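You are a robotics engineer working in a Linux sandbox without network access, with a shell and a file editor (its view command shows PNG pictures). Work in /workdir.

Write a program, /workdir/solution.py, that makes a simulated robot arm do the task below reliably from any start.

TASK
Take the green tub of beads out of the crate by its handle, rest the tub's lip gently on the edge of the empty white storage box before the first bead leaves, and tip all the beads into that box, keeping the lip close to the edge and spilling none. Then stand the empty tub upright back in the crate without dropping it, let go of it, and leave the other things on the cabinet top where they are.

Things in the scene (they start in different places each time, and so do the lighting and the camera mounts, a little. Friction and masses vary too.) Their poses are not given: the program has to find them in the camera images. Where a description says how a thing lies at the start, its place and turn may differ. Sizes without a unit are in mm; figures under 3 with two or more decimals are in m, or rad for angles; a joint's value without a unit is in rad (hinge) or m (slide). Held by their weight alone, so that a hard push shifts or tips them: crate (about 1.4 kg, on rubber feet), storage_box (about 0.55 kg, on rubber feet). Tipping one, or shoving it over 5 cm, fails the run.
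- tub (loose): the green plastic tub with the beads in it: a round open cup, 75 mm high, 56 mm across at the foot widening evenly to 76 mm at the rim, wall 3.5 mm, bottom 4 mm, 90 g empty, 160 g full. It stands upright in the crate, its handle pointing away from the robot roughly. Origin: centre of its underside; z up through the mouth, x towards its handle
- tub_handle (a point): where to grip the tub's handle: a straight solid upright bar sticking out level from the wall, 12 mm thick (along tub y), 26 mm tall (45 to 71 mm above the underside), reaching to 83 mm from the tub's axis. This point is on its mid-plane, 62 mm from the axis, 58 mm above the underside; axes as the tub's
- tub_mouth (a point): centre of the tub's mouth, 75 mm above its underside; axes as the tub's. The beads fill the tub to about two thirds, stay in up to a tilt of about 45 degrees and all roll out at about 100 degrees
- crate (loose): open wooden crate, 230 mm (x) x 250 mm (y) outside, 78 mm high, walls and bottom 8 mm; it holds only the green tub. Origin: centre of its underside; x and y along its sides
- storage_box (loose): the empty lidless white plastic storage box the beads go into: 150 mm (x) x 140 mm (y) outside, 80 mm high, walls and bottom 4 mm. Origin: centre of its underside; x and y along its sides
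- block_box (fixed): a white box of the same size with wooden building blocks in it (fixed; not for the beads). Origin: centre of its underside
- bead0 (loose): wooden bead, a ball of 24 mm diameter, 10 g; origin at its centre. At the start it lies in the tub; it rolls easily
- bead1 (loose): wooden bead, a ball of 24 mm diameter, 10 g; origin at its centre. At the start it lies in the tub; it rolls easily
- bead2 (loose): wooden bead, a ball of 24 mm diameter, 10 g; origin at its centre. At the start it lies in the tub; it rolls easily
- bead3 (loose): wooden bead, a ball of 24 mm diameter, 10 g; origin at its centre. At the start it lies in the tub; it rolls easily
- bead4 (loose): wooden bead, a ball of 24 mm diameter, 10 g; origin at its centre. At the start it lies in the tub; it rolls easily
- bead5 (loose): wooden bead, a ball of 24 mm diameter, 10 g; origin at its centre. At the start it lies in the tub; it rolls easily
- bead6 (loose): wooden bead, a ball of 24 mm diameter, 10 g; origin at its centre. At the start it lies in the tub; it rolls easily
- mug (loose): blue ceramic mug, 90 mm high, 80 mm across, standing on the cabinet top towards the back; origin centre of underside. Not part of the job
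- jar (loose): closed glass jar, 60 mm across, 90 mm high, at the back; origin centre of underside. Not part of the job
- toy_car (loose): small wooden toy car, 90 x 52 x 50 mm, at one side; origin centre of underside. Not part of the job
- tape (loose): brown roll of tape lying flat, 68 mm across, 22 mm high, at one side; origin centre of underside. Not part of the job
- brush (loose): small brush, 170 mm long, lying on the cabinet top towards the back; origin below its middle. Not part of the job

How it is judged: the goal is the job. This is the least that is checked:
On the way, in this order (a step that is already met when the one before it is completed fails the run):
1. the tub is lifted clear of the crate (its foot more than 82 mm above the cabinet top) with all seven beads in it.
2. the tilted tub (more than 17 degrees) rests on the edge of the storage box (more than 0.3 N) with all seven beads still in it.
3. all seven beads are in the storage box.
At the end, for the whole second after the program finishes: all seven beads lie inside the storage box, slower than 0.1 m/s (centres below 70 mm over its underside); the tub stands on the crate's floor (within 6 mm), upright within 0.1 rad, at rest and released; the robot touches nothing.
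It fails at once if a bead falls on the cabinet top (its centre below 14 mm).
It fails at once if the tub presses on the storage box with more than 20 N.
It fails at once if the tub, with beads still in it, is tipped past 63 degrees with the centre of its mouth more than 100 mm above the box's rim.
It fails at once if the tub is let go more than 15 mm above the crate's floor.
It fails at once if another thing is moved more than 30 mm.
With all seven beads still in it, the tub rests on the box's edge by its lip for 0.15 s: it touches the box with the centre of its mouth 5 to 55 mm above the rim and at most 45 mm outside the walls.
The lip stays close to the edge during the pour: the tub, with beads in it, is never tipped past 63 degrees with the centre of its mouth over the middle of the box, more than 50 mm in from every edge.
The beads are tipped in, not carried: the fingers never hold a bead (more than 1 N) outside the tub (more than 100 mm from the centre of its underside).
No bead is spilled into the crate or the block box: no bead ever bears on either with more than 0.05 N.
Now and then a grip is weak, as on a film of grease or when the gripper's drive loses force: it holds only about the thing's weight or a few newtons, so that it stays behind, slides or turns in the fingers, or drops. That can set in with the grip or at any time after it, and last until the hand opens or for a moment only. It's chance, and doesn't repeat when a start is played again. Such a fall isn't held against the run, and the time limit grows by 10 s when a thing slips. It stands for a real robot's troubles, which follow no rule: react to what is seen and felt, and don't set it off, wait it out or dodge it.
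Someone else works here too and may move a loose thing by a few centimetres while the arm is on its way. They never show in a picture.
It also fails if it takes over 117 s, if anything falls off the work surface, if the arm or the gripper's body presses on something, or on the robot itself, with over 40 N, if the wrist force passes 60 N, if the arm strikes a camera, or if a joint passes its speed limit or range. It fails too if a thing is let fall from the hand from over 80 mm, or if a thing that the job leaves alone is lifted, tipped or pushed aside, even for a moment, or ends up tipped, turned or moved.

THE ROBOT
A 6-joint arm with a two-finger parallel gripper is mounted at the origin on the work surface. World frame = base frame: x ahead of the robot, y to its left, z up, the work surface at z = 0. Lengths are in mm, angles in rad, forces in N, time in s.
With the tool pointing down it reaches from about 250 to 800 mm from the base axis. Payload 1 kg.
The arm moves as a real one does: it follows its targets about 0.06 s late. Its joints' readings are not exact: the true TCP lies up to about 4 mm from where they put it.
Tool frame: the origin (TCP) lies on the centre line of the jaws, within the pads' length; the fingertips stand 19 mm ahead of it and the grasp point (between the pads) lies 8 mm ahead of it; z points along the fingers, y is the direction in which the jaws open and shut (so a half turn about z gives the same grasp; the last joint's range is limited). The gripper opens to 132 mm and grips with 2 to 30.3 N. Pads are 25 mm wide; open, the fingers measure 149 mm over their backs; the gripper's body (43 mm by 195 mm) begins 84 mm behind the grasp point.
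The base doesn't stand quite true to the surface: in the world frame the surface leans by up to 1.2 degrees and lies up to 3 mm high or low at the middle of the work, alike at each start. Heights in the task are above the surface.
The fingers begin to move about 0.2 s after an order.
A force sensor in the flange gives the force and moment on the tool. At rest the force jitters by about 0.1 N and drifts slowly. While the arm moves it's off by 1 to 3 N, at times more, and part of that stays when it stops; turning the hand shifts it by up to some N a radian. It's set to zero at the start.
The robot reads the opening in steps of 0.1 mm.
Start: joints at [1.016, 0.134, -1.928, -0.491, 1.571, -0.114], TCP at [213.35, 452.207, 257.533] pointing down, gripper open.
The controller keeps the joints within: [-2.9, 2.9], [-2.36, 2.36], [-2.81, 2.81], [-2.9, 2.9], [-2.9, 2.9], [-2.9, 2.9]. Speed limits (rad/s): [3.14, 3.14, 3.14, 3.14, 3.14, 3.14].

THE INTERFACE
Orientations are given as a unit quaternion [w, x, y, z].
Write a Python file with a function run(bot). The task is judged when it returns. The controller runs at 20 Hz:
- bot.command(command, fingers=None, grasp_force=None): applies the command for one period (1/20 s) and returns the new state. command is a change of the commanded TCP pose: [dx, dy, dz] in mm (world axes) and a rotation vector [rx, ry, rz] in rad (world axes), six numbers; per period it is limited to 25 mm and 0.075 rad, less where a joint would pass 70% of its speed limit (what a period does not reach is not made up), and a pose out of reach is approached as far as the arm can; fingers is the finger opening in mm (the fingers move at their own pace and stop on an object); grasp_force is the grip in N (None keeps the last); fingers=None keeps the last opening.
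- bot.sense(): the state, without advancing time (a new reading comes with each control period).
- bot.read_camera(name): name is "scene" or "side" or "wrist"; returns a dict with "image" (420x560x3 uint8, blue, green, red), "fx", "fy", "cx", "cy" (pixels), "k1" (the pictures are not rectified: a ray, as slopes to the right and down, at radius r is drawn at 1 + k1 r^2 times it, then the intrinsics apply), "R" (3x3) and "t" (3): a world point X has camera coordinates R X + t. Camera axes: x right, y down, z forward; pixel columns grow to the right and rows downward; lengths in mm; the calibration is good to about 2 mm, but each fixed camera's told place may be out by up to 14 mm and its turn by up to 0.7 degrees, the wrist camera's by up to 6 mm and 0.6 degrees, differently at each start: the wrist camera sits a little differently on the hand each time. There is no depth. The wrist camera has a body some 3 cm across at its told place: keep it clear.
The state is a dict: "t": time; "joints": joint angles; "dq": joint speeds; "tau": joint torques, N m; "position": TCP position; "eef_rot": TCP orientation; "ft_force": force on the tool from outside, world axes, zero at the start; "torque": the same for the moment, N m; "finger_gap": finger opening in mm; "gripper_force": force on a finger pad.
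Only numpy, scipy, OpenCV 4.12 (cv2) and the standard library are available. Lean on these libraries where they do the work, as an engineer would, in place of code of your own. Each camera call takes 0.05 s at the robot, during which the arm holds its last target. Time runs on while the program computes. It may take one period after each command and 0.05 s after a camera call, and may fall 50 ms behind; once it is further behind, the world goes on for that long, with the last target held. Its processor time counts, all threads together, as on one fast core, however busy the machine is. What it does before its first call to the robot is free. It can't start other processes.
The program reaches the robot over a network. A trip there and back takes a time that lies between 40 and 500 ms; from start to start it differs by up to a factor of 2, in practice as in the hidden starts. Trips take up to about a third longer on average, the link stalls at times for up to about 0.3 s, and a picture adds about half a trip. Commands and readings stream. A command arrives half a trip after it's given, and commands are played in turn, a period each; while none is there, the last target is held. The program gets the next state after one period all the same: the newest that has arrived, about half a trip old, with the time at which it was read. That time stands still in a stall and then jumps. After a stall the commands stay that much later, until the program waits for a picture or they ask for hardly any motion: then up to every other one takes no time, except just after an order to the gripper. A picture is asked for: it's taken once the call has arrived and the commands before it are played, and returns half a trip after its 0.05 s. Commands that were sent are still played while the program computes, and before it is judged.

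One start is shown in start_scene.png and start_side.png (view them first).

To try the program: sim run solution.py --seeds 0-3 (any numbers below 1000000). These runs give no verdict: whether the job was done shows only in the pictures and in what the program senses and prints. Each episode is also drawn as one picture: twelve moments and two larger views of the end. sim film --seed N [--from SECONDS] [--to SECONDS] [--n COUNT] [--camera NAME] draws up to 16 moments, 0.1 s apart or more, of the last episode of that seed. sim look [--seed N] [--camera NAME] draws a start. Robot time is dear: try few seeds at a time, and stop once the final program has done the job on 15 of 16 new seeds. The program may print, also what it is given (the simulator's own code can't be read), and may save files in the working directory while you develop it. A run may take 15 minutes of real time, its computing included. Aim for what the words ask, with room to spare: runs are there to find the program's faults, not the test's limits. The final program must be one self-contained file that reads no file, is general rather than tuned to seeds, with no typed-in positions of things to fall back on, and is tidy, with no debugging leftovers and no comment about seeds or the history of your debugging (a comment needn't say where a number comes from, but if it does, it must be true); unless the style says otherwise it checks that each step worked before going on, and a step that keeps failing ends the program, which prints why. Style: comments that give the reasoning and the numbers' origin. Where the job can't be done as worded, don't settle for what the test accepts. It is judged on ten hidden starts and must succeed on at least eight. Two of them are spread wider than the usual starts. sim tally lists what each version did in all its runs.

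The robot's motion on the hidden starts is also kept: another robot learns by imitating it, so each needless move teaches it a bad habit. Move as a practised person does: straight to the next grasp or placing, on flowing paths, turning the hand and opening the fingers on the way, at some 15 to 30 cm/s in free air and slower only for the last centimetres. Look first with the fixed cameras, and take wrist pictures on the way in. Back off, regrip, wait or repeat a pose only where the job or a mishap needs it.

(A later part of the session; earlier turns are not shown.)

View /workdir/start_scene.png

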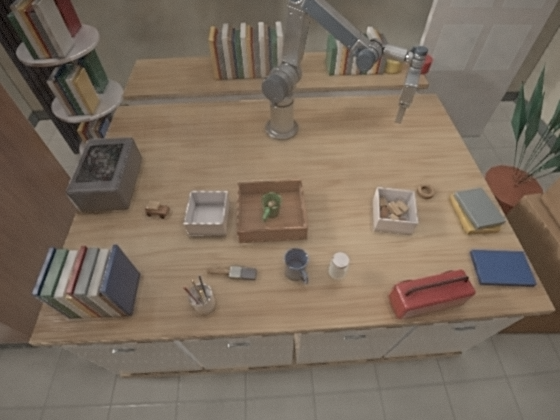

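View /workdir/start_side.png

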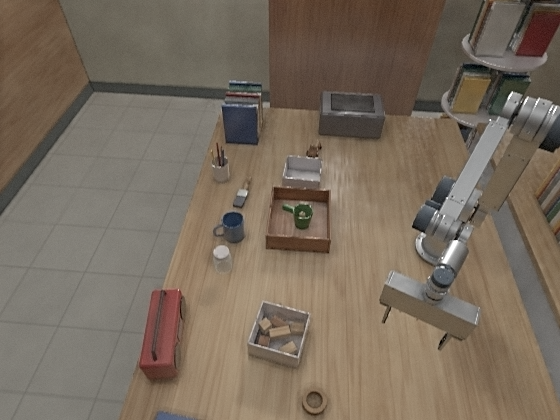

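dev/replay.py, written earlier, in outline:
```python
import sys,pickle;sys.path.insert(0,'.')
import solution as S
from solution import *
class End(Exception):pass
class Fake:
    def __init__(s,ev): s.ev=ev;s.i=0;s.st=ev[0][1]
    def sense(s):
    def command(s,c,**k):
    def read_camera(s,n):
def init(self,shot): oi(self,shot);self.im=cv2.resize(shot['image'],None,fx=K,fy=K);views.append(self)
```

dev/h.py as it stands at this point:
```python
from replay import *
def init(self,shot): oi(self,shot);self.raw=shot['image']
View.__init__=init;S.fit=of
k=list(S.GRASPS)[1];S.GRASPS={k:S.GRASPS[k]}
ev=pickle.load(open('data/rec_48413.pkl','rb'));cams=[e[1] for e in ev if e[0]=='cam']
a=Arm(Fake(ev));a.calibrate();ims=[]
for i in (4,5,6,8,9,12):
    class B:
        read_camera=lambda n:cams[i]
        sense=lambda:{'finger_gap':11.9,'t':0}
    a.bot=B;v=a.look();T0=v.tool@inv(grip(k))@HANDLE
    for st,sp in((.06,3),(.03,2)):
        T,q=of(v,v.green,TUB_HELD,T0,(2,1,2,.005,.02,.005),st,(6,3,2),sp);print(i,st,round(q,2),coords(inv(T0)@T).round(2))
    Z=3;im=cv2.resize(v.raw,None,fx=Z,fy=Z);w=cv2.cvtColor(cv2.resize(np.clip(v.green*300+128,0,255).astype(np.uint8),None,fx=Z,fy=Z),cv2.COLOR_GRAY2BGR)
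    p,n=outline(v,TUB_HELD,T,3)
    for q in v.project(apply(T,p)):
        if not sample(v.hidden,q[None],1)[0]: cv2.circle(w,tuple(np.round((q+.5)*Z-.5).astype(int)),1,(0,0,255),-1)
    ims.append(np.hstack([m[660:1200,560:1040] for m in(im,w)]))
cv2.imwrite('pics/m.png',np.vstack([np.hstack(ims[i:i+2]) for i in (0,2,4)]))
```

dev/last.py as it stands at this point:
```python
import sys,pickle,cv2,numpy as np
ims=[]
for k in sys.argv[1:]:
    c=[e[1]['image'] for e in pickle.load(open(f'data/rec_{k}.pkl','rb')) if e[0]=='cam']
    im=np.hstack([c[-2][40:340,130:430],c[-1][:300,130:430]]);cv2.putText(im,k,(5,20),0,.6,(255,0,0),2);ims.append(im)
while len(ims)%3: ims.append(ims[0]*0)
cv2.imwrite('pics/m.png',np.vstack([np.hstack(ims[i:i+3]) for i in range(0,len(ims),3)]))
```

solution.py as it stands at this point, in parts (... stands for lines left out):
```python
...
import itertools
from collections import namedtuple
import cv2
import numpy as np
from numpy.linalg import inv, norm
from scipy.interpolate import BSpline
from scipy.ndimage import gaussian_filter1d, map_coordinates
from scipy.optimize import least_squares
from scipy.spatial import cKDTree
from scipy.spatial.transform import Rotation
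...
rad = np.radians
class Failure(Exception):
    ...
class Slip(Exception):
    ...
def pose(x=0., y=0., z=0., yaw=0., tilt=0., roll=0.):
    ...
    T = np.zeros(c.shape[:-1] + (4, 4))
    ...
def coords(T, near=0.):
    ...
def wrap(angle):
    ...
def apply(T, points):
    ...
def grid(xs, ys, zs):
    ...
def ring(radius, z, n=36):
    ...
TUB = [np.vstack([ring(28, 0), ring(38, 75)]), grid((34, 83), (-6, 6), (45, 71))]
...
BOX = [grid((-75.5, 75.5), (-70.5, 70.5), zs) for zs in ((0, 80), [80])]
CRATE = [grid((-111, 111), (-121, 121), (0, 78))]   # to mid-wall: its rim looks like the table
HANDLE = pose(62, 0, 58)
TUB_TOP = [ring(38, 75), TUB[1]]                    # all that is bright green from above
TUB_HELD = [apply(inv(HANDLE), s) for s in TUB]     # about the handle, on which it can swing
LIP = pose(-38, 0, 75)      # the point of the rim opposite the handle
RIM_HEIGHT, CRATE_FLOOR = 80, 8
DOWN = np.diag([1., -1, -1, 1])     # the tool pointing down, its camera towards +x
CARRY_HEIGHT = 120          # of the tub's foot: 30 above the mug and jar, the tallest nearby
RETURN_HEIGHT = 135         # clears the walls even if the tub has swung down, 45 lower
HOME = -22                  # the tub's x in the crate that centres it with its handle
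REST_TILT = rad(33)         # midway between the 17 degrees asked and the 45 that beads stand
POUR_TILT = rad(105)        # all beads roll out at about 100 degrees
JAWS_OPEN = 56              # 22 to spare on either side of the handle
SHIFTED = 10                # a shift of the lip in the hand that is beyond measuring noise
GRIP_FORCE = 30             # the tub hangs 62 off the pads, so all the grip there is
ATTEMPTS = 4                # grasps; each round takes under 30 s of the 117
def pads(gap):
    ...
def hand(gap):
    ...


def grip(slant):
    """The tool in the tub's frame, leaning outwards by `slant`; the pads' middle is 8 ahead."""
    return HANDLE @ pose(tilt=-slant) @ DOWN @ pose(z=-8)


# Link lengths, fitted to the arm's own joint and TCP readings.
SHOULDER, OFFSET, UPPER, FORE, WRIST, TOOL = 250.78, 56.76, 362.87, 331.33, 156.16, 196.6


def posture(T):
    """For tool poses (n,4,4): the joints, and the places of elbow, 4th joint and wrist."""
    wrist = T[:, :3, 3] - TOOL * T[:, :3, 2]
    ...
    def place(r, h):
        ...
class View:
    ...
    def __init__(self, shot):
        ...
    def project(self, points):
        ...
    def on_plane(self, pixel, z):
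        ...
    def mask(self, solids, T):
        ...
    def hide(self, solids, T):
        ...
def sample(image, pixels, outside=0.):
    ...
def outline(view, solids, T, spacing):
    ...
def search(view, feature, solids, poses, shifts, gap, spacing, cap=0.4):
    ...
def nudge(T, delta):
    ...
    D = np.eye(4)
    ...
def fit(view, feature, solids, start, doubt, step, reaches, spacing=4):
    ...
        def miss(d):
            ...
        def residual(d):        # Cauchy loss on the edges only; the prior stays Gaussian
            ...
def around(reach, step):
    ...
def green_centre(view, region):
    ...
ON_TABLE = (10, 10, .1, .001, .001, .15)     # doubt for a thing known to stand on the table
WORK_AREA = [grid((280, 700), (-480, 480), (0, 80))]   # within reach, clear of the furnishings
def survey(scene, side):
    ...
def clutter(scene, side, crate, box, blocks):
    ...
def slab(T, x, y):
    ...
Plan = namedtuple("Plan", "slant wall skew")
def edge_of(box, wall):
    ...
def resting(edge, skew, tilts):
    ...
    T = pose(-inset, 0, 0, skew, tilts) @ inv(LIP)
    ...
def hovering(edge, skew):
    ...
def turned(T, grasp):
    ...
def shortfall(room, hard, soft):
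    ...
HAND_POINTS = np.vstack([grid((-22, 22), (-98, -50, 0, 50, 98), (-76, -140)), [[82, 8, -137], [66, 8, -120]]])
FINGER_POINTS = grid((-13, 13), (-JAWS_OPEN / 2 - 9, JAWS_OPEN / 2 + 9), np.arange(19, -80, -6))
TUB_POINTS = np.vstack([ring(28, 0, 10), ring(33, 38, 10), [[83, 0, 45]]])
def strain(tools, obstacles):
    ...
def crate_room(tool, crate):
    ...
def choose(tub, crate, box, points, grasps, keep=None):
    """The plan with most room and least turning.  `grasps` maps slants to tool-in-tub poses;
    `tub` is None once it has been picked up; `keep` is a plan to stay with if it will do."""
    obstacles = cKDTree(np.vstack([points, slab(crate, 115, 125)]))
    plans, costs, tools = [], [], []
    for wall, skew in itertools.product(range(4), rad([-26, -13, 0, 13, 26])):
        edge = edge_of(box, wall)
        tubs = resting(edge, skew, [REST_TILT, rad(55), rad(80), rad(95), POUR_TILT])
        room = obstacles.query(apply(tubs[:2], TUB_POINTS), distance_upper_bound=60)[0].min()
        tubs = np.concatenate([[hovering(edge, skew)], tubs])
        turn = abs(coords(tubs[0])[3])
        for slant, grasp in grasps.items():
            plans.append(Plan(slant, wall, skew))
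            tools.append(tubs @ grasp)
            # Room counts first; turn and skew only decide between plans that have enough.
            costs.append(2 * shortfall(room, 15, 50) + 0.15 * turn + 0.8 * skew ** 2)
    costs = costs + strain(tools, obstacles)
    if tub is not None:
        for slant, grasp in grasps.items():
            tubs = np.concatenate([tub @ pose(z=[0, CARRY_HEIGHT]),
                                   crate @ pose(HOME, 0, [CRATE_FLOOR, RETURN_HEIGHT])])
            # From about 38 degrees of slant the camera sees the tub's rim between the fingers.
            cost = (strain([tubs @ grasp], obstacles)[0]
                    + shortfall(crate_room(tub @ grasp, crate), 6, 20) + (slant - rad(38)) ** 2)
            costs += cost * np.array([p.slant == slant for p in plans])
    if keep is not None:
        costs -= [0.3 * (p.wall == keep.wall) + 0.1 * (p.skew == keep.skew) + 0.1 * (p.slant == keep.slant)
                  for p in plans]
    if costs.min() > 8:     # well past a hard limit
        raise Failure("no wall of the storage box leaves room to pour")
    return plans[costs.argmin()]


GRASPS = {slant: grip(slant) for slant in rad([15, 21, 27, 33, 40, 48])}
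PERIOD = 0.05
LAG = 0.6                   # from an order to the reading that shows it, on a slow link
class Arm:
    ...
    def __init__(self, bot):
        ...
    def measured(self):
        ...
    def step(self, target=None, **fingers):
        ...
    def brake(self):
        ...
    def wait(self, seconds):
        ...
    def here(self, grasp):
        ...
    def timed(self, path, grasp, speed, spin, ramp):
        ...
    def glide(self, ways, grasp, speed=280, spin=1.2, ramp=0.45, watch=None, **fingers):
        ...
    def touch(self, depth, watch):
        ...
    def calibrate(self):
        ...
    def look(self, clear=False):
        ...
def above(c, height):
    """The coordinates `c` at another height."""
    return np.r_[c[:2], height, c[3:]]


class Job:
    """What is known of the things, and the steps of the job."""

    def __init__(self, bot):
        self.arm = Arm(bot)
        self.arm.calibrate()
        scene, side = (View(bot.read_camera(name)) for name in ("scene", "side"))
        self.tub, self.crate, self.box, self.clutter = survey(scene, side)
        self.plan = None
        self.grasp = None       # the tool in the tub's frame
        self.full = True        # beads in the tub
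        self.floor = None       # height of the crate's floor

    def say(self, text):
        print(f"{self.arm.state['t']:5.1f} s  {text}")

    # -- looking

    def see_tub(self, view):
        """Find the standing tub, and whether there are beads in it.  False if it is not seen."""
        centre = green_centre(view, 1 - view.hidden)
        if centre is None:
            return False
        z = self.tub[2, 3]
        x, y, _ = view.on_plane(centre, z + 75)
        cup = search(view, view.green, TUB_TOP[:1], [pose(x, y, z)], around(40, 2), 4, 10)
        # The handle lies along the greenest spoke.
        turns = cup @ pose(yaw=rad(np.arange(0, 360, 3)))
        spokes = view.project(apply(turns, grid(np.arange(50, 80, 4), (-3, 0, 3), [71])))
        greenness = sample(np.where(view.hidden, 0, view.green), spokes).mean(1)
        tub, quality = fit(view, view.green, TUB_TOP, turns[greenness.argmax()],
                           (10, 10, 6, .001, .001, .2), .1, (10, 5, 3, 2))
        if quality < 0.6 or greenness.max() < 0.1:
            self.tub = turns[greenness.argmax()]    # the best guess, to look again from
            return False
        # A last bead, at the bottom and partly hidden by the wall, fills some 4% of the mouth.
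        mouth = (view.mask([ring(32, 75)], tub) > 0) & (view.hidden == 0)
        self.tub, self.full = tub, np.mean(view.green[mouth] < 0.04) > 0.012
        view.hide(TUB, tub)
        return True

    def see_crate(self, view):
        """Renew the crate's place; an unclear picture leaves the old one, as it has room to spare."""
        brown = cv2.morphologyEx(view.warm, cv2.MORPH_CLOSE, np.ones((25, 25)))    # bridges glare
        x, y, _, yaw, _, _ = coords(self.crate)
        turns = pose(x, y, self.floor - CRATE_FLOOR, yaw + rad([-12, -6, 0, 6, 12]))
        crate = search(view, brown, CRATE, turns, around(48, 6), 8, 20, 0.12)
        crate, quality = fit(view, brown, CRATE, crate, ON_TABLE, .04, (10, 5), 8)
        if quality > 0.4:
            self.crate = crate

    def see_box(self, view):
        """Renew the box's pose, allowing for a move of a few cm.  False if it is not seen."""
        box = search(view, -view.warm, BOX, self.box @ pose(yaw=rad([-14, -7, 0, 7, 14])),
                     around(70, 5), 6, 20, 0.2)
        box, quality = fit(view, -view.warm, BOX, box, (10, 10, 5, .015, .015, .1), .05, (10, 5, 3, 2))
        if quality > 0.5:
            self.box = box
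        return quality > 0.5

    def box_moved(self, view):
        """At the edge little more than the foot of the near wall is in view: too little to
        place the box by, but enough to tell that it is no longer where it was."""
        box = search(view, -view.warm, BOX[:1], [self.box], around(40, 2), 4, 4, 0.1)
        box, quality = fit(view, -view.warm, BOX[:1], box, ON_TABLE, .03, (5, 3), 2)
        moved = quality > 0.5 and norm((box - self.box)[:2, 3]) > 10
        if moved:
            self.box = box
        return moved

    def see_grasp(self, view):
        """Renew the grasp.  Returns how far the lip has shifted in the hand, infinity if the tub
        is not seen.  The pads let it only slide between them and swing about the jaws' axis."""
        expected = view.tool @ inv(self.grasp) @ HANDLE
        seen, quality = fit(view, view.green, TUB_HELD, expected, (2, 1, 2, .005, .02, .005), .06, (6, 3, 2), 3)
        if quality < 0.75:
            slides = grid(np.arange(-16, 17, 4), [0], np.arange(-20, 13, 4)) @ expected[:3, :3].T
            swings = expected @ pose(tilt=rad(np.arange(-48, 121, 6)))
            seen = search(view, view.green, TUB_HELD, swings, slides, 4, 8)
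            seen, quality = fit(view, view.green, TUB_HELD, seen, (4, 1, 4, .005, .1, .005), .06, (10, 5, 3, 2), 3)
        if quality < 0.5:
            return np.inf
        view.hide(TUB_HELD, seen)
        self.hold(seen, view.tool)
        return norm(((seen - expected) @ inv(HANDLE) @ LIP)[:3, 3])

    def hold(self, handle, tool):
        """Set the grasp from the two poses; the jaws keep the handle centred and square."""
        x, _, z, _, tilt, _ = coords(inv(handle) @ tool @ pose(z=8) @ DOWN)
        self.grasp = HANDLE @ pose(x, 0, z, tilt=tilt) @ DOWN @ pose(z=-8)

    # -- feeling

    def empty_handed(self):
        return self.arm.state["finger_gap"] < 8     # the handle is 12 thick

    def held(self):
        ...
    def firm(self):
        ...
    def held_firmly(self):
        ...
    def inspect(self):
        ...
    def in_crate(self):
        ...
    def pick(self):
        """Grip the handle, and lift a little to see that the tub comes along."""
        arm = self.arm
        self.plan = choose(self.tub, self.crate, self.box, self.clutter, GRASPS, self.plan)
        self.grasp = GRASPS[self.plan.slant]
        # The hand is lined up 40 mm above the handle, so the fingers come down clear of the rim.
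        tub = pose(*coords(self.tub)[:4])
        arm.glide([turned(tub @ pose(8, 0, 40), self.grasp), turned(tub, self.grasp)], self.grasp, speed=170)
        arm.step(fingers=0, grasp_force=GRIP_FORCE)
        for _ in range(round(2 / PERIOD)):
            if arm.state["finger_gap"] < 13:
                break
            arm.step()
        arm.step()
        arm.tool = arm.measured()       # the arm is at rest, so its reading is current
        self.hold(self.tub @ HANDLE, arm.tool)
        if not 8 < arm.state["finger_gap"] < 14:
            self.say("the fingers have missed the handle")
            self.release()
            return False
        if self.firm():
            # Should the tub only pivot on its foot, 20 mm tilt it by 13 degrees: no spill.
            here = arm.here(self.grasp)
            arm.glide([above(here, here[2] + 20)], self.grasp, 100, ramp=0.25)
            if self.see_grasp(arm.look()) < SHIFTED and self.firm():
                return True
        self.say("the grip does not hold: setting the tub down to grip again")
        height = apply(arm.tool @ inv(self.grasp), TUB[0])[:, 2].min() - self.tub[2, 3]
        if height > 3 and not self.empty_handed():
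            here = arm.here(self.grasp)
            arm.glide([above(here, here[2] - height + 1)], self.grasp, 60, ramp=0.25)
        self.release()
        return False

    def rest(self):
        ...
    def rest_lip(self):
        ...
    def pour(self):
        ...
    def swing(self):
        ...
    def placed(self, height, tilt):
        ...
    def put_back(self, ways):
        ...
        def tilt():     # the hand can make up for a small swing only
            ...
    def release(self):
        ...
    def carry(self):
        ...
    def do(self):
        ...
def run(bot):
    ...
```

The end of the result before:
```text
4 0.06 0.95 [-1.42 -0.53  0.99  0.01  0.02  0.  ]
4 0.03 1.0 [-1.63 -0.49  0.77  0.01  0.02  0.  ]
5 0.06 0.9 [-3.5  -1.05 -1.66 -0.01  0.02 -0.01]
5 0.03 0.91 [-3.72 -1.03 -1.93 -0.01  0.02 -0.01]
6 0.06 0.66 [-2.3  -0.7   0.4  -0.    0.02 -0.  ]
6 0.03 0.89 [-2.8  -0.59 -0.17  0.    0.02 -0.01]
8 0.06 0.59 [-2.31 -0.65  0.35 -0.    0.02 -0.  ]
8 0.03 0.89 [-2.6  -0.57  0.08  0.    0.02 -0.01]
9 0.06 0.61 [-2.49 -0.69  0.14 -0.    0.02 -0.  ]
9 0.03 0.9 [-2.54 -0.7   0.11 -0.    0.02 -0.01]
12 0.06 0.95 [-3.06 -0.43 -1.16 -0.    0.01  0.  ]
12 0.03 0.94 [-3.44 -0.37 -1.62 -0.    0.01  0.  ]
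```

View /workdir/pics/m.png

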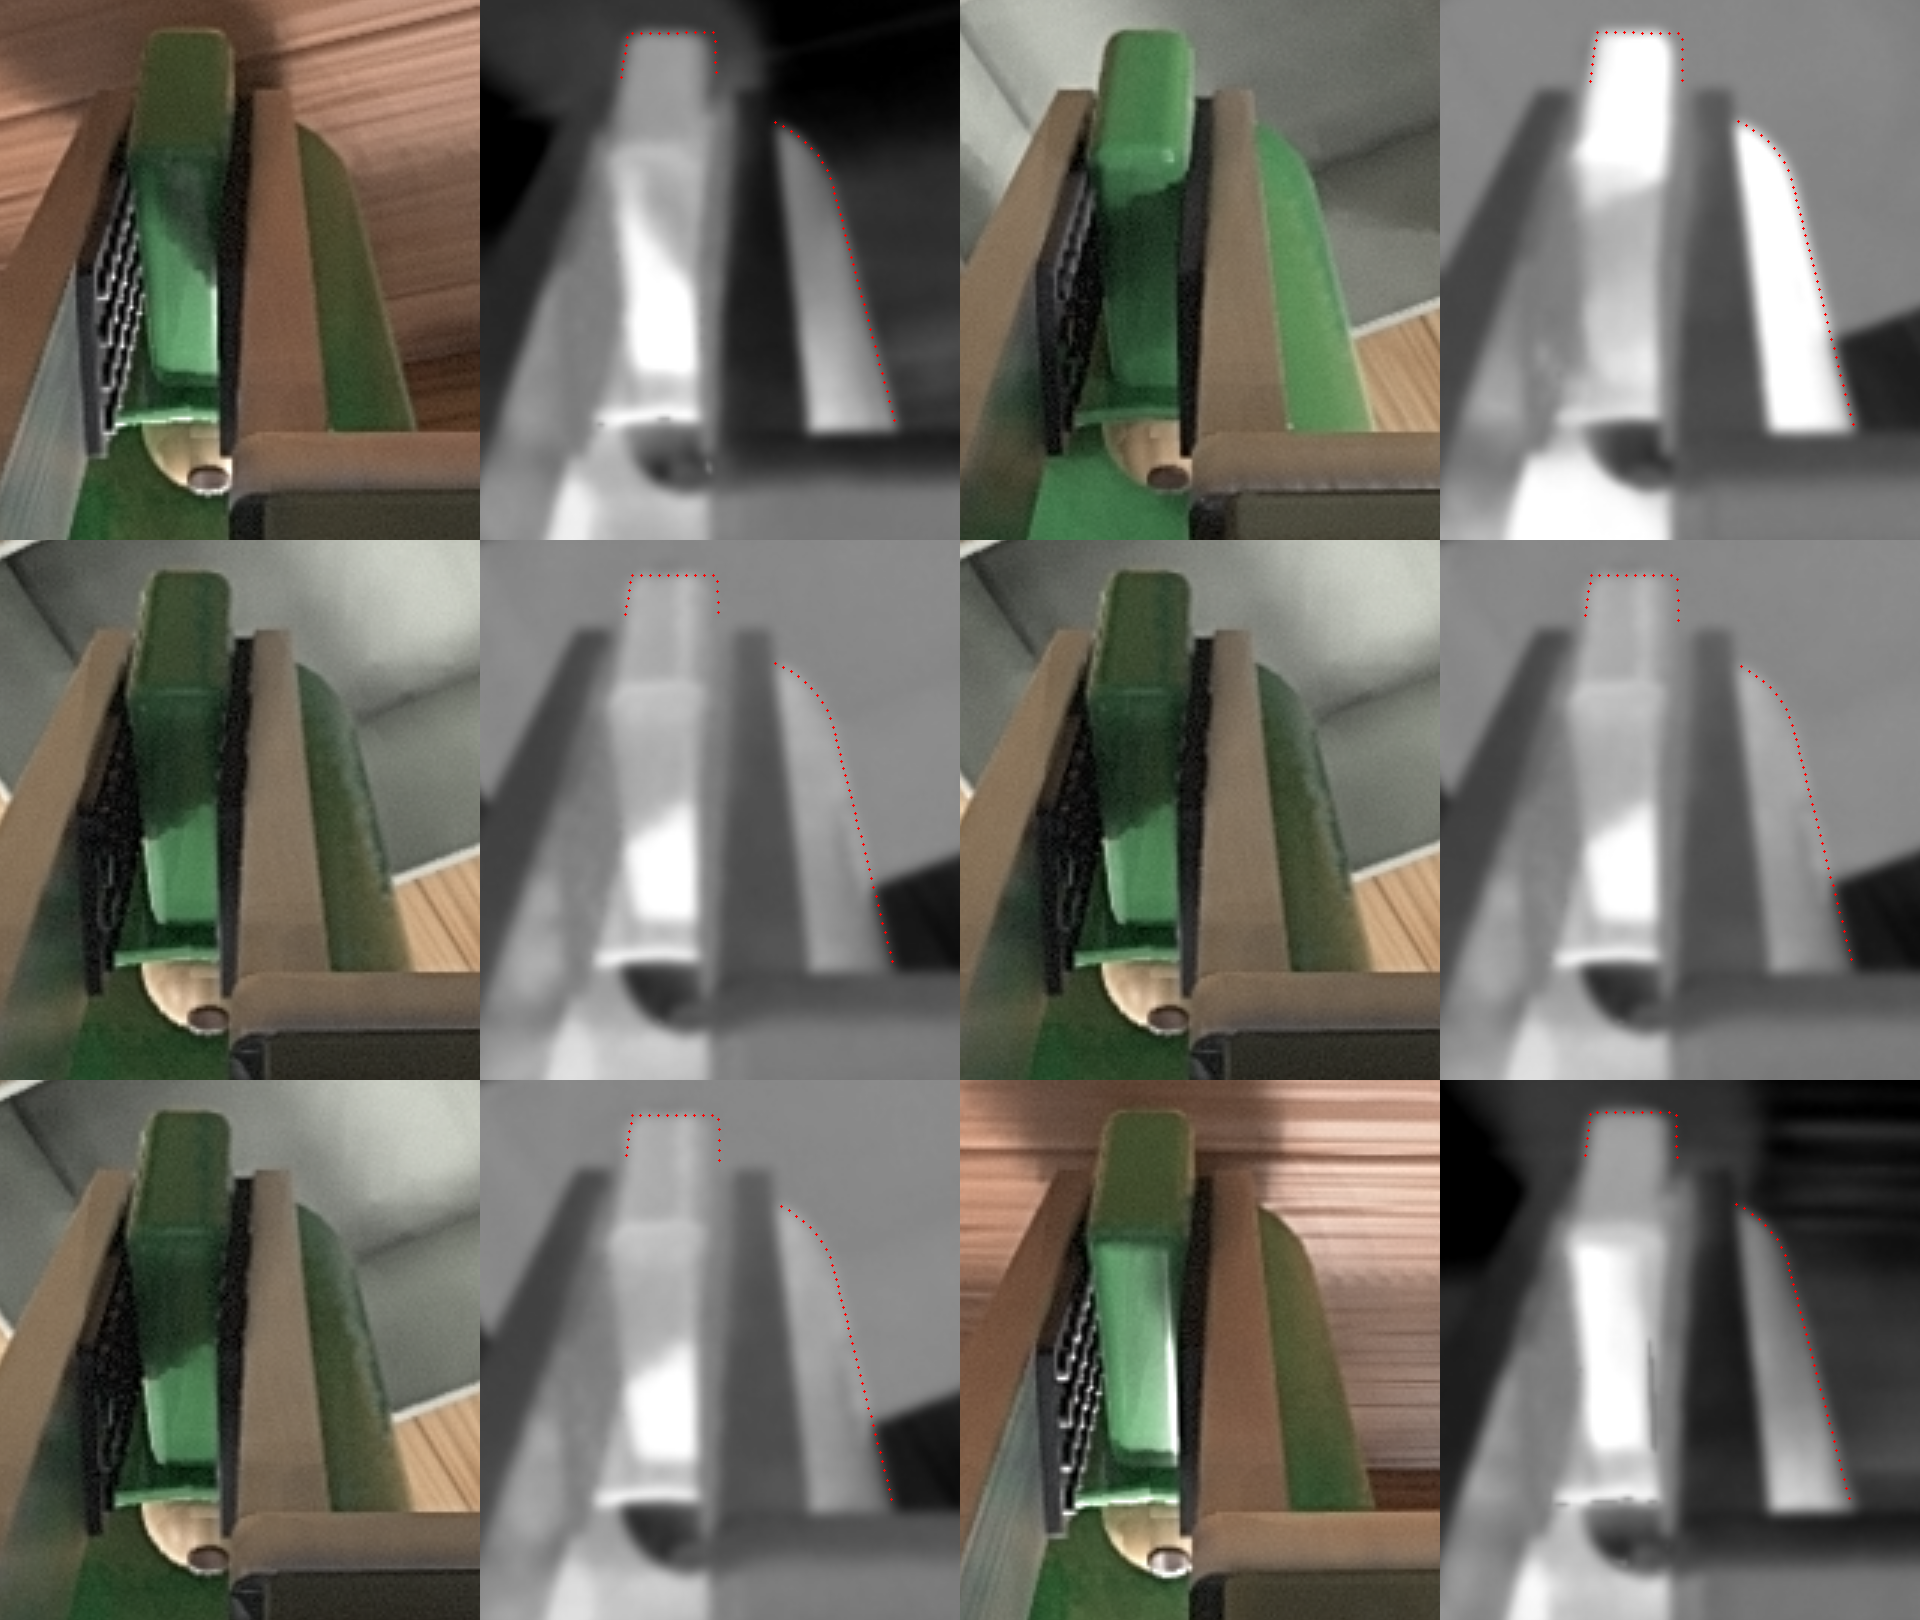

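```bash
cd /workdir; python3 - <<'E'
s=open('solution.py').read()
def rep(a,b,n=1):
    global s
    assert s.count(a)>=1,a
    s=s.replace(a,b)
a=s.index("        expected = view.tool @ inv(self.grasp) @ HANDLE");b=s.index("        view.hide(TUB_HELD, seen)")
s=s[:a]+'''        # The fingers hide much of it, so each fit starts from the grasp as last seen afresh:
        # from one fit to the next, small errors would add up.
        expected = view.tool @ inv(self.first_grasp) @ HANDLE
        seen, quality = fit(view, view.green, TUB_HELD, expected, (1, 1, 1, .005, .015, .005), .03, (6, 3, 2), 3)
        if quality < 0.75:
            slides = grid(np.arange(-16, 17, 4), [0], np.arange(-20, 13, 4)) @ expected[:3, :3].T
            swings = expected @ pose(tilt=rad(np.arange(-48, 121, 6)))
            start = search(view, view.green, TUB_HELD, swings, slides, 4, 8)
            slipped, better = fit(view, view.green, TUB_HELD, start, (4, 1, 4, .005, .1, .005), .03, (10, 5, 3, 2), 3)
            if better > max(quality + 0.1, 0.5):
                seen, quality = slipped, better
                self.first_grasp = grasp_of(seen, view.tool)
        if quality < 0.5:
            return np.inf
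'''+s[b:]
a=s.index("        self.hold(seen, view.tool)");b=s.index("    # -- feeling")
s=s[:a]+'''        before, self.grasp = self.grasp, grasp_of(seen, view.tool)
        return norm((inv(self.grasp) @ LIP - inv(before) @ LIP)[:3, 3])

'''+s[b:]
rep("        self.hold(self.tub @ HANDLE, arm.tool)\n","        self.grasp = self.first_grasp = grasp_of(self.tub @ HANDLE, arm.tool)\n")
rep('''# Link lengths, fitted''','''def grasp_of(handle, tool):
    """The tool in the tub's frame; closed jaws keep the handle centred and square."""
    x, _, z, _, tilt, _ = coords(inv(handle) @ tool @ pose(z=8) @ DOWN)
    return HANDLE @ pose(x, 0, z, tilt=tilt) @ DOWN @ pose(z=-8)


# Link lengths, fitted''')
rep("        self.grasp = None       # the tool in the tub's frame\n","        self.grasp = None       # the tool in the tub's frame\n        self.first_grasp = None     # the same as seen on gripping, or after the last slip\n")
rep("so each fit starts from the grasp as last seen afresh:\n        # from one fit to the next, small errors would add up.","so each fit starts from the same grasp: from one fit\n        # to the next, small errors would add up.")
rep('''        costs -= [0.3 * (p.wall == keep.wall) + 0.1 * (p.skew == keep.skew) + 0.1 * (p.slant == keep.slant)
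                  for p in plans]''','''        detour = 0.3 if tub is not None else 1.5    # once at the box, another wall is a long way
        costs += [detour * (p.wall != keep.wall) + 0.1 * (p.skew != keep.skew) + 0.1 * (p.slant != keep.slant)
                  for p in plans]''')
open('solution.py','w').write(s)
E
cat > dev/h.py <<'E'
from replay import *
S.fit=of
import io,contextlib
for k,sl,idx in ((48413,21,(4,5,6,8,9,12)),(27286,27,(4,5,6,7)),(47028,40,(4,5,6,7,8,9)),(17856,40,(6,7,8)),(25849,50,(4,5,6,7)),(36828,40,(4,5,6,7)),(52170,40,(4,)),(17856,40,(4,))):
    ev=pickle.load(open(f'data/rec_{k}.pkl','rb'));cams=[e[1] for e in ev if e[0]=='cam']
    j=Job.__new__(Job);a=j.arm=Arm(Fake(ev));a.calibrate();j.grasp=j.first_grasp=grip(rad(sl));o=[]
    for i in idx:
        class B:
            read_camera=lambda n:cams[i]
            sense=lambda:{'finger_gap':11.9,'t':0}
        a.bot=B;r=j.see_grasp(a.look());c=coords(inv(HANDLE)@j.grasp@pose(z=8)@DOWN);o.append(f'{r:.1f} ({c[0]:.1f} {c[2]:.1f} {np.degrees(c[4]):.0f})')
    print(k,sl,' | '.join(o))
E
python3 dev/h.py; python3 dev/synth.py | tail -5; python3 -m pyflakes solution.py 2>/dev/null; awk 'length>120' solution.py; sed -n '1,/^class Arm/p' solution.py
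```

```text
48413 21 1.7 (1.4 -1.0 -22) | 1.8 (2.0 -0.2 -22) | 1.3 (1.9 -1.0 -22) | 0.2 (1.8 -1.0 -22) | 0.1 (1.9 -1.0 -22) | 0.6 (1.9 -0.3 -22)
27286 27 1.6 (1.4 -1.1 -28) | 0.7 (1.8 -0.6 -28) | 0.7 (1.8 -0.4 -28) | 1.4 (1.5 -0.7 -27)
47028 40 0.8 (0.5 -0.5 -40) | 0.3 (0.9 -0.0 -40) | 20.8 (2.8 3.3 -49) | 0.6 (3.3 3.7 -49) | 1.3 (2.1 2.8 -49) | 0.5 (2.3 2.3 -49)
17856 40 1.6 (1.3 -1.9 -41) | 118.4 (6.9 3.1 -106) | 0.4 (7.2 2.6 -106)
25849 50 1.3 (1.1 -1.0 -51) | 0.3 (1.4 -0.8 -50) | 0.5 (2.0 0.2 -50) | 1.0 (2.4 0.9 -49)
36828 40 1.8 (1.7 1.3 -40) | 0.4 (1.5 0.5 -40) | 0.8 (0.9 0.9 -40) | 0.9 (0.8 1.4 -39)
52170 40 26.2 (1.3 2.9 -53)
17856 40 23.3 (1.2 -0.2 -53)
1 [((21, 1), 1), ((21, 3), 3), ((27, 0), 5), ((27, 1), 21), ((27, 2), 2), ((27, 3), 11), ((33, 0), 59), ((33, 1), 60), ((33, 2), 1), ((33, 3), 45), ((40, 0), 117), ((40, 1), 38), ((40, 3), 20), ((48, 0), 16)]
[[  0.26   0.32   0.14   0.08   1.19  21.44  23.93  25.86  71.3   81.06  56.16 210.11]
 [  0.32   0.51   0.33   0.22   1.52  39.6   32.67  36.21  99.37  99.95  69.52 259.48]
 [  0.52   0.9    0.89   1.88   1.68  76.8   39.05  44.47 179.16 169.4   85.99 346.98]
 [  0.88   1.63   2.29   2.68   1.7  347.48  46.    56.61 243.19 323.09 148.31 478.02]]
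"""Pour the beads from the green tub into the empty white box, and put the tub back.

The fixed cameras give the layout, good to some 25 mm, from which the slant of the grip
and the wall to pour over are chosen.  The wrist camera, calibrated on the finger pads,
gives each target on the way in and shows whether the tub has slipped.  The box's edge and
the crate's floor are found by touch.  The tub tips away from its handle, about the jaws'
axis, so the wide gripper body stays level and well above the box.

Lengths are in mm, angles in rad, poses are 4x4 matrices.
"""
import itertools
from collections import namedtuple

import cv2
import numpy as np
from numpy.linalg import inv, norm
from scipy.interpolate import BSpline
from scipy.ndimage import gaussian_filter1d, map_coordinates
from scipy.optimize import least_squares
from scipy.spatial import cKDTree
from scipy.spatial.transform import Rotation

cv2.setNumThreads(1)        # processor time counts for all threads together
rad = np.radians


class Failure(Exception):
    """The job cannot go on; the message says why."""


class Slip(Exception):
    """The tub is no longer firmly in the fingers."""


# ---------------------------------------------------------------- geometry

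def pose(x=0., y=0., z=0., yaw=0., tilt=0., roll=0.):
    """Pose(s) from coordinates.  A positive tilt leans z towards -x, as in pouring."""
    c = np.stack(np.broadcast_arrays(x, y, z, yaw, roll, -np.asarray(tilt)), -1)
    T = np.zeros(c.shape[:-1] + (4, 4))
    T[..., :3, :3] = Rotation.from_euler("ZXY", c[..., 3:]).as_matrix()
    T[..., :3, 3], T[..., 3, 3] = c[..., :3], 1
    return T


def coords(T, near=0.):
    """The inverse of pose(), with the yaw within half a turn of `near`."""
    yaw, roll, pitch = Rotation.from_matrix(T[:3, :3]).as_euler("ZXY")
    return np.array([*T[:3, 3], near + wrap(yaw - near), -pitch, roll])


def wrap(angle):
    return (angle + np.pi) % (2 * np.pi) - np.pi


def apply(T, points):
    """Points moved by one pose, or by each of a stack of poses."""
    return np.asarray(points) @ np.swapaxes(T[..., :3, :3], -1, -2) + (
        T[:3, 3] if T.ndim == 2 else T[..., None, :3, 3])


def grid(xs, ys, zs):
    """All combinations as points; with two values each, the corners of a block."""
    return np.stack(np.meshgrid(xs, ys, zs, indexing="ij"), -1).reshape(-1, 3).astype(float)


def ring(radius, z, n=36):
    a = np.arange(n) * 2 * np.pi / n
    return np.c_[radius * np.cos(a), radius * np.sin(a), np.full(n, z)]


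# The things as lists of convex solids, with the sizes the task gives.
TUB = [np.vstack([ring(28, 0), ring(38, 75)]), grid((34, 83), (-6, 6), (45, 71))]
# The box's rim is a shape of its own, as its outer walls mirror the table's colour.  White
# bleeds some half a millimetre over its edges in the wrist pictures.
BOX = [grid((-75.5, 75.5), (-70.5, 70.5), zs) for zs in ((0, 80), [80])]
CRATE = [grid((-111, 111), (-121, 121), (0, 78))]   # to mid-wall: its rim looks like the table
HANDLE = pose(62, 0, 58)
TUB_TOP = [ring(38, 75), TUB[1]]                    # all that is bright green from above
TUB_HELD = [apply(inv(HANDLE), s) for s in TUB]     # about the handle, on which it can swing
LIP = pose(-38, 0, 75)      # the point of the rim opposite the handle
RIM_HEIGHT, CRATE_FLOOR = 80, 8
DOWN = np.diag([1., -1, -1, 1])     # the tool pointing down, its camera towards +x

CARRY_HEIGHT = 120          # of the tub's foot: 30 above the mug and jar, the tallest nearby
RETURN_HEIGHT = 135         # clears the walls even if the tub has swung down, 45 lower
HOME = -22                  # the tub's x in the crate that centres it with its handle
REST_TILT = rad(33)         # midway between the 17 degrees asked and the 45 that beads stand
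POUR_TILT = rad(105)        # all beads roll out at about 100 degrees
JAWS_OPEN = 56              # 22 to spare on either side of the handle
SHIFTED = 10                # a shift of the lip in the hand that is beyond measuring noise
GRIP_FORCE = 30             # the tub hangs 62 off the pads, so all the grip there is
ATTEMPTS = 4                # grasps; each round takes under 30 s of the 117


def pads(gap):
    """The black part of the pads, sized from wrist pictures."""
    return [grid((-11, 11), (s * gap / 2, s * (gap / 2 + 3)), (-33, 17)) for s in (-1, 1)]


def hand(gap):
    """Fingers, their carriages and the body, a little oversize: what blocks the wrist view."""
    solids = [grid((-13, 13), (-98, 98), (-120, -79))]
    for s in (-1, 1):
        tip = grid((-12, 12), (s * gap / 2, s * (gap / 2 + 7)), [19])
        root = grid((-13, 13), (s * gap / 2, s * (gap / 2 + 10)), [-66])
        solids += [np.vstack([tip, root]), grid((-14, 14), (s * (gap / 2 + 2), s * (gap / 2 + 40)), (-77, -63))]
    return solids


def grip(slant):
    """The tool in the tub's frame, leaning outwards by `slant`; the pads' middle is 8 ahead."""
    return HANDLE @ pose(tilt=-slant) @ DOWN @ pose(z=-8)


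def grasp_of(handle, tool):
    """The tool in the tub's frame; closed jaws keep the handle centred and square."""
    x, _, z, _, tilt, _ = coords(inv(handle) @ tool @ pose(z=8) @ DOWN)
    return HANDLE @ pose(x, 0, z, tilt=tilt) @ DOWN @ pose(z=-8)


# Link lengths, fitted to the arm's own joint and TCP readings.
SHOULDER, OFFSET, UPPER, FORE, WRIST, TOOL = 250.78, 56.76, 362.87, 331.33, 156.16, 196.6


def posture(T):
    """For tool poses (n,4,4): the joints, and the places of elbow, 4th joint and wrist."""
    wrist = T[:, :3, 3] - TOOL * T[:, :3, 2]
    radius = np.maximum(norm(wrist[:, :2], axis=1), OFFSET)
    q1 = np.arctan2(wrist[:, 1], wrist[:, 0]) - np.arcsin(OFFSET / radius)
    local = Rotation.from_euler("z", -q1[:, None]) * Rotation.from_matrix((T @ DOWN)[:, :3, :3])
    pitch, q5, q6 = local.as_euler("YXZ").T
    r = np.sqrt(radius ** 2 - OFFSET ** 2) - WRIST * np.cos(pitch)
    h = wrist[:, 2] - SHOULDER + WRIST * np.sin(pitch)
    bend = np.arccos(np.clip((r * r + h * h - UPPER ** 2 - FORE ** 2) / (2 * UPPER * FORE), -1, 1))
    q2 = np.arctan2(r, h) - np.arctan2(FORE * np.sin(bend), UPPER + FORE * np.cos(bend))

    def place(r, h):
        return np.c_[r * np.cos(q1), r * np.sin(q1), SHOULDER + h]

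    joints = np.c_[q1, q2, -bend, pitch + np.pi / 2 - q2 - bend, q5 + np.pi / 2, -q6]
    return joints, place(UPPER * np.sin(q2), UPPER * np.cos(q2)), place(r, h), wrist


# ---------------------------------------------------------------- seeing

class View:
    """One picture with its camera model and the colour measures that the things show in."""

    def __init__(self, shot):
        self.f = np.array([shot["fx"], shot["fy"]])
        self.c = np.array([shot["cx"], shot["cy"]])
        self.k1 = shot["k1"]
        self.T = np.eye(4)                                  # world to camera
        self.T[:3, :3], self.T[:3, 3] = shot["R"], shot["t"]
        b, g, r = cv2.split(shot["image"].astype(np.float32) + 8)
        # A ratio hardly changes in a shadow: white is about 0.1, the table 0.4, the crate 0.7.
        self.warm = cv2.GaussianBlur(cv2.log(r / b), (0, 0), 0.7)
        # Above 0 on the tub only.  A difference, as a ratio would let a bright background
        # eat into the dark tub's edge.
        self.green = cv2.GaussianBlur(g - np.maximum(r, b), (0, 0), 0.7) / 100
        self.light = cv2.log(b * g * r) / 3
        self.hidden = np.zeros(b.shape, np.uint8)

    def project(self, points):
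        p = apply(self.T, points)
        s = p[..., :2] / np.maximum(p[..., 2:], 20)
        r2 = np.minimum((s * s).sum(-1, keepdims=True), 2)  # the lens model folds back far out
        return s * (1 + self.k1 * r2) * self.f + self.c

    def on_plane(self, pixel, z):
        s = drawn = (np.asarray(pixel) - self.c) / self.f
        for _ in range(4):
            s = drawn / (1 + self.k1 * (s @ s))
        eye = inv(self.T)
        ray = eye[:3, :3] @ [*s, 1]
        return eye[:3, 3] + ray * (z - eye[2, 3]) / ray[2]

    def mask(self, solids, T):
        mask = np.zeros_like(self.hidden)
        for solid in solids:
            corners = np.round(self.project(apply(T, solid))).astype(np.int32)
            cv2.fillConvexPoly(mask, cv2.convexHull(corners), 1)
        return mask

    def hide(self, solids, T):
        self.hidden |= cv2.dilate(self.mask(solids, T), np.ones((3, 3), np.uint8))


def sample(image, pixels, outside=0.):
    return map_coordinates(image, [pixels[..., 1], pixels[..., 0]], order=1, cval=outside, output=float)


def outline(view, solids, T, spacing):
    """Model points on the silhouette, `spacing` pixels apart, and their outward normals.
    A flat shape, of four corners, is traced whole."""
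    hulls = []
    for solid in solids:
        px = view.project(apply(T, solid)).astype(np.float32)
        order = cv2.convexHull(px, returnPoints=False)[:, 0]
        hulls.append((solid[order], px[order]))
    points, normals = [], []
    for corners, px in hulls:
        edges = np.roll(px, -1, 0) - px
        lengths = norm(edges, axis=1) + 1e-6
        ends = np.cumsum(lengths)
        along = np.arange(0, ends[-1], spacing)
        i = np.searchsorted(ends, along)
        share = 1 - (ends[i] - along) / lengths[i]
        p = corners[i] + share[:, None] * (np.roll(corners, -1, 0) - corners)[i]
        free = np.ones(len(p), bool)
        for _, other in hulls:
            if other is not px and min(map(len, solids)) > 4:
                free &= [cv2.pointPolygonTest(other, tuple(q), True) < -2 for q in view.project(apply(T, p))]
        points.append(p[free])
        normals.append((edges[i, ::-1] * [1, -1] / lengths[i, None])[free])
    return np.vstack(points), np.vstack(normals)


def search(view, feature, solids, poses, shifts, gap, spacing, cap=0.4):
    """The best of `poses`, each tried at all `shifts`: where `feature` is highest `gap`
    pixels inside the outline compared with as far outside it.  No point counts for more
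    than `cap`, so that a whole faint outline beats a part of a strong one."""
    feature = np.where(view.hidden, np.nan, feature)
    best, found = -np.inf, None
    for T in poses:
        points, normals = outline(view, solids, T, spacing)
        px = view.project(apply(T, points) + shifts[:, None])
        step = sample(feature, px - gap * normals, np.nan) - sample(feature, px + gap * normals, np.nan)
        # The floor on the count keeps a mostly hidden outline from winning on a scrap.
        score = np.nansum(np.clip(step, -cap, cap), 1) / np.maximum(np.isfinite(step).sum(1), 0.5 * len(points))
        if score.max() > best:
            best, found = score.max(), pose(*shifts[score.argmax()]) @ T
    return found


def nudge(T, delta):
    """The pose shifted by delta[:3] and turned by delta[3:], in its own axes."""
    D = np.eye(4)
    D[:3, :3], D[:3, 3] = cv2.Rodrigues(delta[3:])[0], delta[:3]
    return T @ D


def fit(view, feature, solids, start, doubt, step, reaches, spacing=4):
    """Pull the outline onto the places where `feature` drops by `step` or more.

    `doubt` is the prior spread of the pose along and about its own axes, `reaches` how many
    pixels each round looks to either side.  Returns the pose, and the share of the visible
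    outline that lies within 1.5 pixels of such an edge.
    """
    doubt, delta = np.asarray(doubt, float), np.zeros(6)
    for reach in reaches:
        T = nudge(start, delta * doubt)
        points, normals = outline(view, solids, T, spacing)
        px = view.project(apply(T, points))
        offsets = np.arange(-reach - 2, reach + 2.1, 0.5)
        scan = px[:, None] + offsets[:, None] * normals[:, None]
        blocked = cv2.dilate((sample(view.hidden, scan, 1) > 0).astype(np.uint8), np.ones((1, 9))) > 0
        drop = -8 * gaussian_filter1d(sample(feature, scan), 2, order=1, mode="nearest") * ~blocked
        k = 4 + np.argmax((drop * (1 - 0.4 * (offsets / reach) ** 2))[:, 4:-4], 1)  # favour near edges
        a, b, c = (drop[np.arange(len(k)), k + j] for j in (-1, 0, 1))
        shift = offsets[k] + 0.25 * np.clip((a - c) / np.minimum(a - 2 * b + c, -1e-9), -2, 2)
        seen = b > step
        if seen.sum() < 12:
            return T, 0.
        targets = px + shift[:, None] * normals

        def miss(d):
            return ((view.project(apply(nudge(start, d * doubt), points)) - targets) * normals).sum(1)[seen]

        def residual(d):        # Cauchy loss on the edges only; the prior stays Gaussian
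            e = miss(d) / max(0.7, reach / 4)
            return np.r_[np.sign(e) * np.sqrt(np.log1p(e * e)), d]

        delta = least_squares(residual, delta, method="lm", x_scale=1., ftol=1e-3, max_nfev=70).x
    visible = (~blocked[:, len(offsets) // 2]).sum()
    return nudge(start, delta * doubt), (abs(miss(delta)) < 1.5).sum() / max(visible, 25)


def around(reach, step):
    """A square of level shifts."""
    span = np.arange(-reach, reach + 1, step)
    return grid(span, span, [0])


def green_centre(view, region):
    """The middle pixel of the largest green patch in a region of the picture, or None."""
    green = cv2.morphologyEx((view.green > 0.04).astype(np.uint8) & region, cv2.MORPH_CLOSE, np.ones((3, 3)))
    count, _, stats, centres = cv2.connectedComponentsWithStats(green)
    if count < 2 or stats[1:, cv2.CC_STAT_AREA].max() < 40:
        return None
    return centres[1 + stats[1:, cv2.CC_STAT_AREA].argmax()]


ON_TABLE = (10, 10, .1, .001, .001, .15)     # doubt for a thing known to stand on the table
WORK_AREA = [grid((280, 700), (-480, 480), (0, 80))]   # within reach, clear of the furnishings


def survey(scene, side):
    """Tub, crate, storage box and everything else that stands up, from the fixed cameras."""
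    area = scene.mask(WORK_AREA, np.eye(4))
    centre = green_centre(scene, area)
    if centre is None:
        raise Failure("the green tub is not in sight")
    x, y, _ = scene.on_plane(centre, 55)
    tub = search(scene, scene.green, TUB, pose(x, y, CRATE_FLOOR, rad(np.arange(-60, 61, 10))),
                 around(24, 4), 1.5, 2)
    crate = search(scene, scene.warm, CRATE, pose(x, y, 0, rad(np.arange(-30, 31, 10))), around(80, 8), 2.5, 8)
    crate, _ = fit(scene, scene.warm, CRATE, crate, ON_TABLE, .06, (4, 2), 3)

    # Clipped at the table's own colour, so that the crate's edge does not pass for a box's.
    white = -np.minimum(scene.warm, np.median(scene.warm[area > 0]))
    places = grid(np.arange(-200, 201, 12), np.arange(-456, 457, 12), [0])
    middle = WORK_AREA[0].mean(0) * [1, 1, 0]
    boxes, free = [], norm(places + middle - crate[:3, 3], axis=1) > 160
    for _ in range(2):
        box = search(scene, white, BOX, pose(*middle, rad([-24, 0, 24])), places[free], 3, 8, 0.12)
        box = search(scene, white, BOX, box @ pose(yaw=rad(np.arange(-18, 19, 6))), around(12, 4), 2, 5, 0.2)
        box, quality = fit(scene, white, BOX, box, ON_TABLE, .04, (4, 2), 3)
        inside = scene.warm[scene.mask([grid((-55, 55), (-50, 50), [70])], box) > 0]
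        boxes.append((np.percentile(inside, 80), quality, box))
        free &= norm(places + middle - box[:3, 3], axis=1) > 130
    (_, quality, box), (_, _, blocks) = sorted(boxes, key=lambda b: b[0])   # blocks look warm
    if quality < 0.5:
        raise Failure("the empty white box is not in sight")

    # Shift the side camera to agree with the scene camera on the box, which is what the
    # clearances are reckoned from.
    seen = search(side, -side.warm, BOX, [box], around(48, 4), 2, 5, 0.2)
    side.T = side.T @ seen @ inv(box)
    return tub, crate, box, clutter(scene, side, crate, box, blocks)


def clutter(scene, side, crate, box, blocks):
    """Points of the obstacles: the columns that are unlike the table in both fixed cameras."""
    points, levels = grid(np.arange(150, 931, 10), np.arange(-700, 701, 10), [0]), []
    for T, half in ((crate, (115, 125)), (box, (75, 70)), (blocks, (75, 70))):
        points = points[(abs(apply(inv(T), points)[:, :2]) > np.add(half, 18)).any(1)]
    odd = [(abs(v.warm - np.median(v.warm[v.mask(WORK_AREA, np.eye(4)) > 0])) > 0.13).astype(np.uint8)
           for v in (scene, side)]
    column = np.ones(len(points), bool)
    for z in (35, 60, 85, 110, 135, 160, 185):
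        level = points + [0, 0, z]
        solid = (sample(odd[0], scene.project(level)) > 0) & (sample(odd[1], side.project(level)) > 0)
        column = column & solid if z > 85 else solid    # the jar shows only by its lid, at 90
        levels.append(level[column])
        if z == 85:
            levels += [level[column] - [0, 0, drop] for drop in (25, 50)]
    return np.vstack([*levels, slab(blocks, 75, 70)])


def slab(T, x, y):
    """Obstacle points that fill a container of the given half sizes."""
    return apply(T, grid(np.linspace(-x, x, 20), np.linspace(-y, y, 20), (35, 58, 80)))


# ---------------------------------------------------------------- planning

# wall: quarter turns from the box's +x wall; skew: of the pour from square to that wall.
Plan = namedtuple("Plan", "slant wall skew")


def edge_of(box, wall):
    """The middle of a wall's outer top edge, x pointing out of the box."""
    return box @ pose(yaw=wall * np.pi / 2) @ pose(70 if wall % 2 else 75, 0, RIM_HEIGHT)


def resting(edge, skew, tilts):
    """Tub poses with its side, just behind the lip, touching the top of the wall."""
    tilts = np.atleast_1d(tilts)
    inset = np.interp(tilts, (REST_TILT, rad(70)), (12, 19))    # the beads clear the 4 mm wall
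    T = pose(-inset, 0, 0, skew, tilts) @ inv(LIP)
    foot, rim = apply(T, ring(28, 0, 90)), apply(T, ring(38, 75, 90))
    lowest = np.full(len(tilts), np.inf)
    for face in (0, -4):    # where the cone's straight lines pass over the wall's two faces
        share = (face - foot[..., 0]) / (rim[..., 0] - foot[..., 0])
        z = foot[..., 2] + share * (rim[..., 2] - foot[..., 2])
        lowest = np.minimum(lowest, np.where(abs(share - 0.5) <= 0.5, z, np.inf).min(1))
    T[:, 2, 3] -= lowest
    return edge @ T


def hovering(edge, skew):
    """The tub over the box at carrying height, where the wrist camera sees the whole wall."""
    return edge @ pose(-50, 0, CARRY_HEIGHT - RIM_HEIGHT, skew, rad(10))


def turned(T, grasp):
    """Coordinates of a held frame, with the yaw on the side that the last joint can get to."""
    q = posture((T @ grasp)[None])[0][0]
    return coords(T, q[0] - q[5])


def shortfall(room, hard, soft):
    """A cost that is 0 with `soft` room or more, 1 at `hard`, and steep beyond."""
    lack = np.maximum(soft - room, 0) / (soft - hard)
    return lack ** 2 + 20 * np.maximum(lack - 1, 0)


# Points to check clearances with: the gripper's body and the camera, the open fingers, and the
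# tub's lower half and handle.
HAND_POINTS = np.vstack([grid((-22, 22), (-98, -50, 0, 50, 98), (-76, -140)), [[82, 8, -137], [66, 8, -120]]])
FINGER_POINTS = grid((-13, 13), (-JAWS_OPEN / 2 - 9, JAWS_OPEN / 2 + 9), np.arange(19, -80, -6))
TUB_POINTS = np.vstack([ring(28, 0, 10), ring(33, 38, 10), [[83, 0, 45]]])


def strain(tools, obstacles):
    """For rows of successive tool poses: the worst cost, in each row, of nearing a joint's
    limit, the arm itself or an obstacle."""
    rows, tools = len(tools), np.concatenate(tools)
    q, elbow, fourth, wrist = posture(tools)
    q = np.unwrap(q.reshape(rows, -1, 6), axis=1).reshape(-1, 6)    # joints can't jump a turn
    body = apply(tools, HAND_POINTS)
    forearm = (fourth - elbow)[:, None]
    share = np.clip(((body - elbow[:, None]) * forearm).sum(-1, keepdims=True) / FORE ** 2, 0, 1)
    return np.max([
        shortfall(2.81 + q[:, 2], 0.1, 0.35),               # elbow folded
        shortfall(-q[:, 2], 0.3, 0.65),                    # elbow straight
        shortfall(2.9 - abs(q[:, 3]), 0.1, 0.4),
        shortfall(np.pi / 2 - abs(q[:, 4] - np.pi / 2), 0.25, 0.55),    # wrist singularity
        shortfall(2.9 - abs(q[:, 5]), 0.1, 0.25),
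        shortfall(norm(body - elbow[:, None] - share * forearm, axis=-1).min(1), 50, 80),
        shortfall(norm(body[..., :2], axis=-1).min(1), 130, 170),       # the base column
        shortfall(obstacles.query(body, distance_upper_bound=60)[0].min(1), 5, 40),
        # The joint housings are some 45 in radius.
        shortfall(np.minimum(obstacles.query(fourth)[0], fourth[:, 2] - 10), 60, 105),
        shortfall(obstacles.query(wrist)[0], 50, 90)], 0).reshape(rows, -1).max(1)


def crate_room(tool, crate):
    """How far the open fingers, where they are lower than its rim, keep from the crate's walls."""
    p = apply(inv(crate) @ tool, FINGER_POINTS)
    beyond = (abs(p[:, :2]) - [111, 121]).max(1)        # the middle of the 8 mm walls
    return np.maximum(abs(beyond) - 4, p[:, 2] - 78).min()


def choose(tub, crate, box, points, grasps, keep=None):
    """The plan with most room and least turning.  `grasps` maps slants to tool-in-tub poses;
    `tub` is None once it has been picked up; `keep` is a plan to stay with if it will do."""
    obstacles = cKDTree(np.vstack([points, slab(crate, 115, 125)]))
    plans, costs, tools = [], [], []
    for wall, skew in itertools.product(range(4), rad([-26, -13, 0, 13, 26])):
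        edge = edge_of(box, wall)
        tubs = resting(edge, skew, [REST_TILT, rad(55), rad(80), rad(95), POUR_TILT])
        room = obstacles.query(apply(tubs[:2], TUB_POINTS), distance_upper_bound=60)[0].min()
        tubs = np.concatenate([[hovering(edge, skew)], tubs])
        turn = abs(coords(tubs[0])[3])
        for slant, grasp in grasps.items():
            plans.append(Plan(slant, wall, skew))
            tools.append(tubs @ grasp)
            # Room counts first; turn and skew only decide between plans that have enough.
            costs.append(2 * shortfall(room, 15, 50) + 0.15 * turn + 0.8 * skew ** 2)
    costs = costs + strain(tools, obstacles)
    if tub is not None:
        for slant, grasp in grasps.items():
            tubs = np.concatenate([tub @ pose(z=[0, CARRY_HEIGHT]),
                                   crate @ pose(HOME, 0, [CRATE_FLOOR, RETURN_HEIGHT])])
            # From about 38 degrees of slant the camera sees the tub's rim between the fingers.
            cost = (strain([tubs @ grasp], obstacles)[0]
                    + shortfall(crate_room(tub @ grasp, crate), 6, 20) + (slant - rad(38)) ** 2)
            costs += cost * np.array([p.slant == slant for p in plans])
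    if keep is not None:
        detour = 0.3 if tub is not None else 1.5    # once at the box, another wall is a long way
        costs += [detour * (p.wall != keep.wall) + 0.1 * (p.skew != keep.skew) + 0.1 * (p.slant != keep.slant)
                  for p in plans]
    if costs.min() > 8:     # well past a hard limit
        raise Failure("no wall of the storage box leaves room to pour")
    return plans[costs.argmin()]


GRASPS = {slant: grip(slant) for slant in rad([15, 21, 27, 33, 40, 48])}


# ---------------------------------------------------------------- moving

PERIOD = 0.05
LAG = 0.6                   # from an order to the reading that shows it, on a slow link


class Arm:
```

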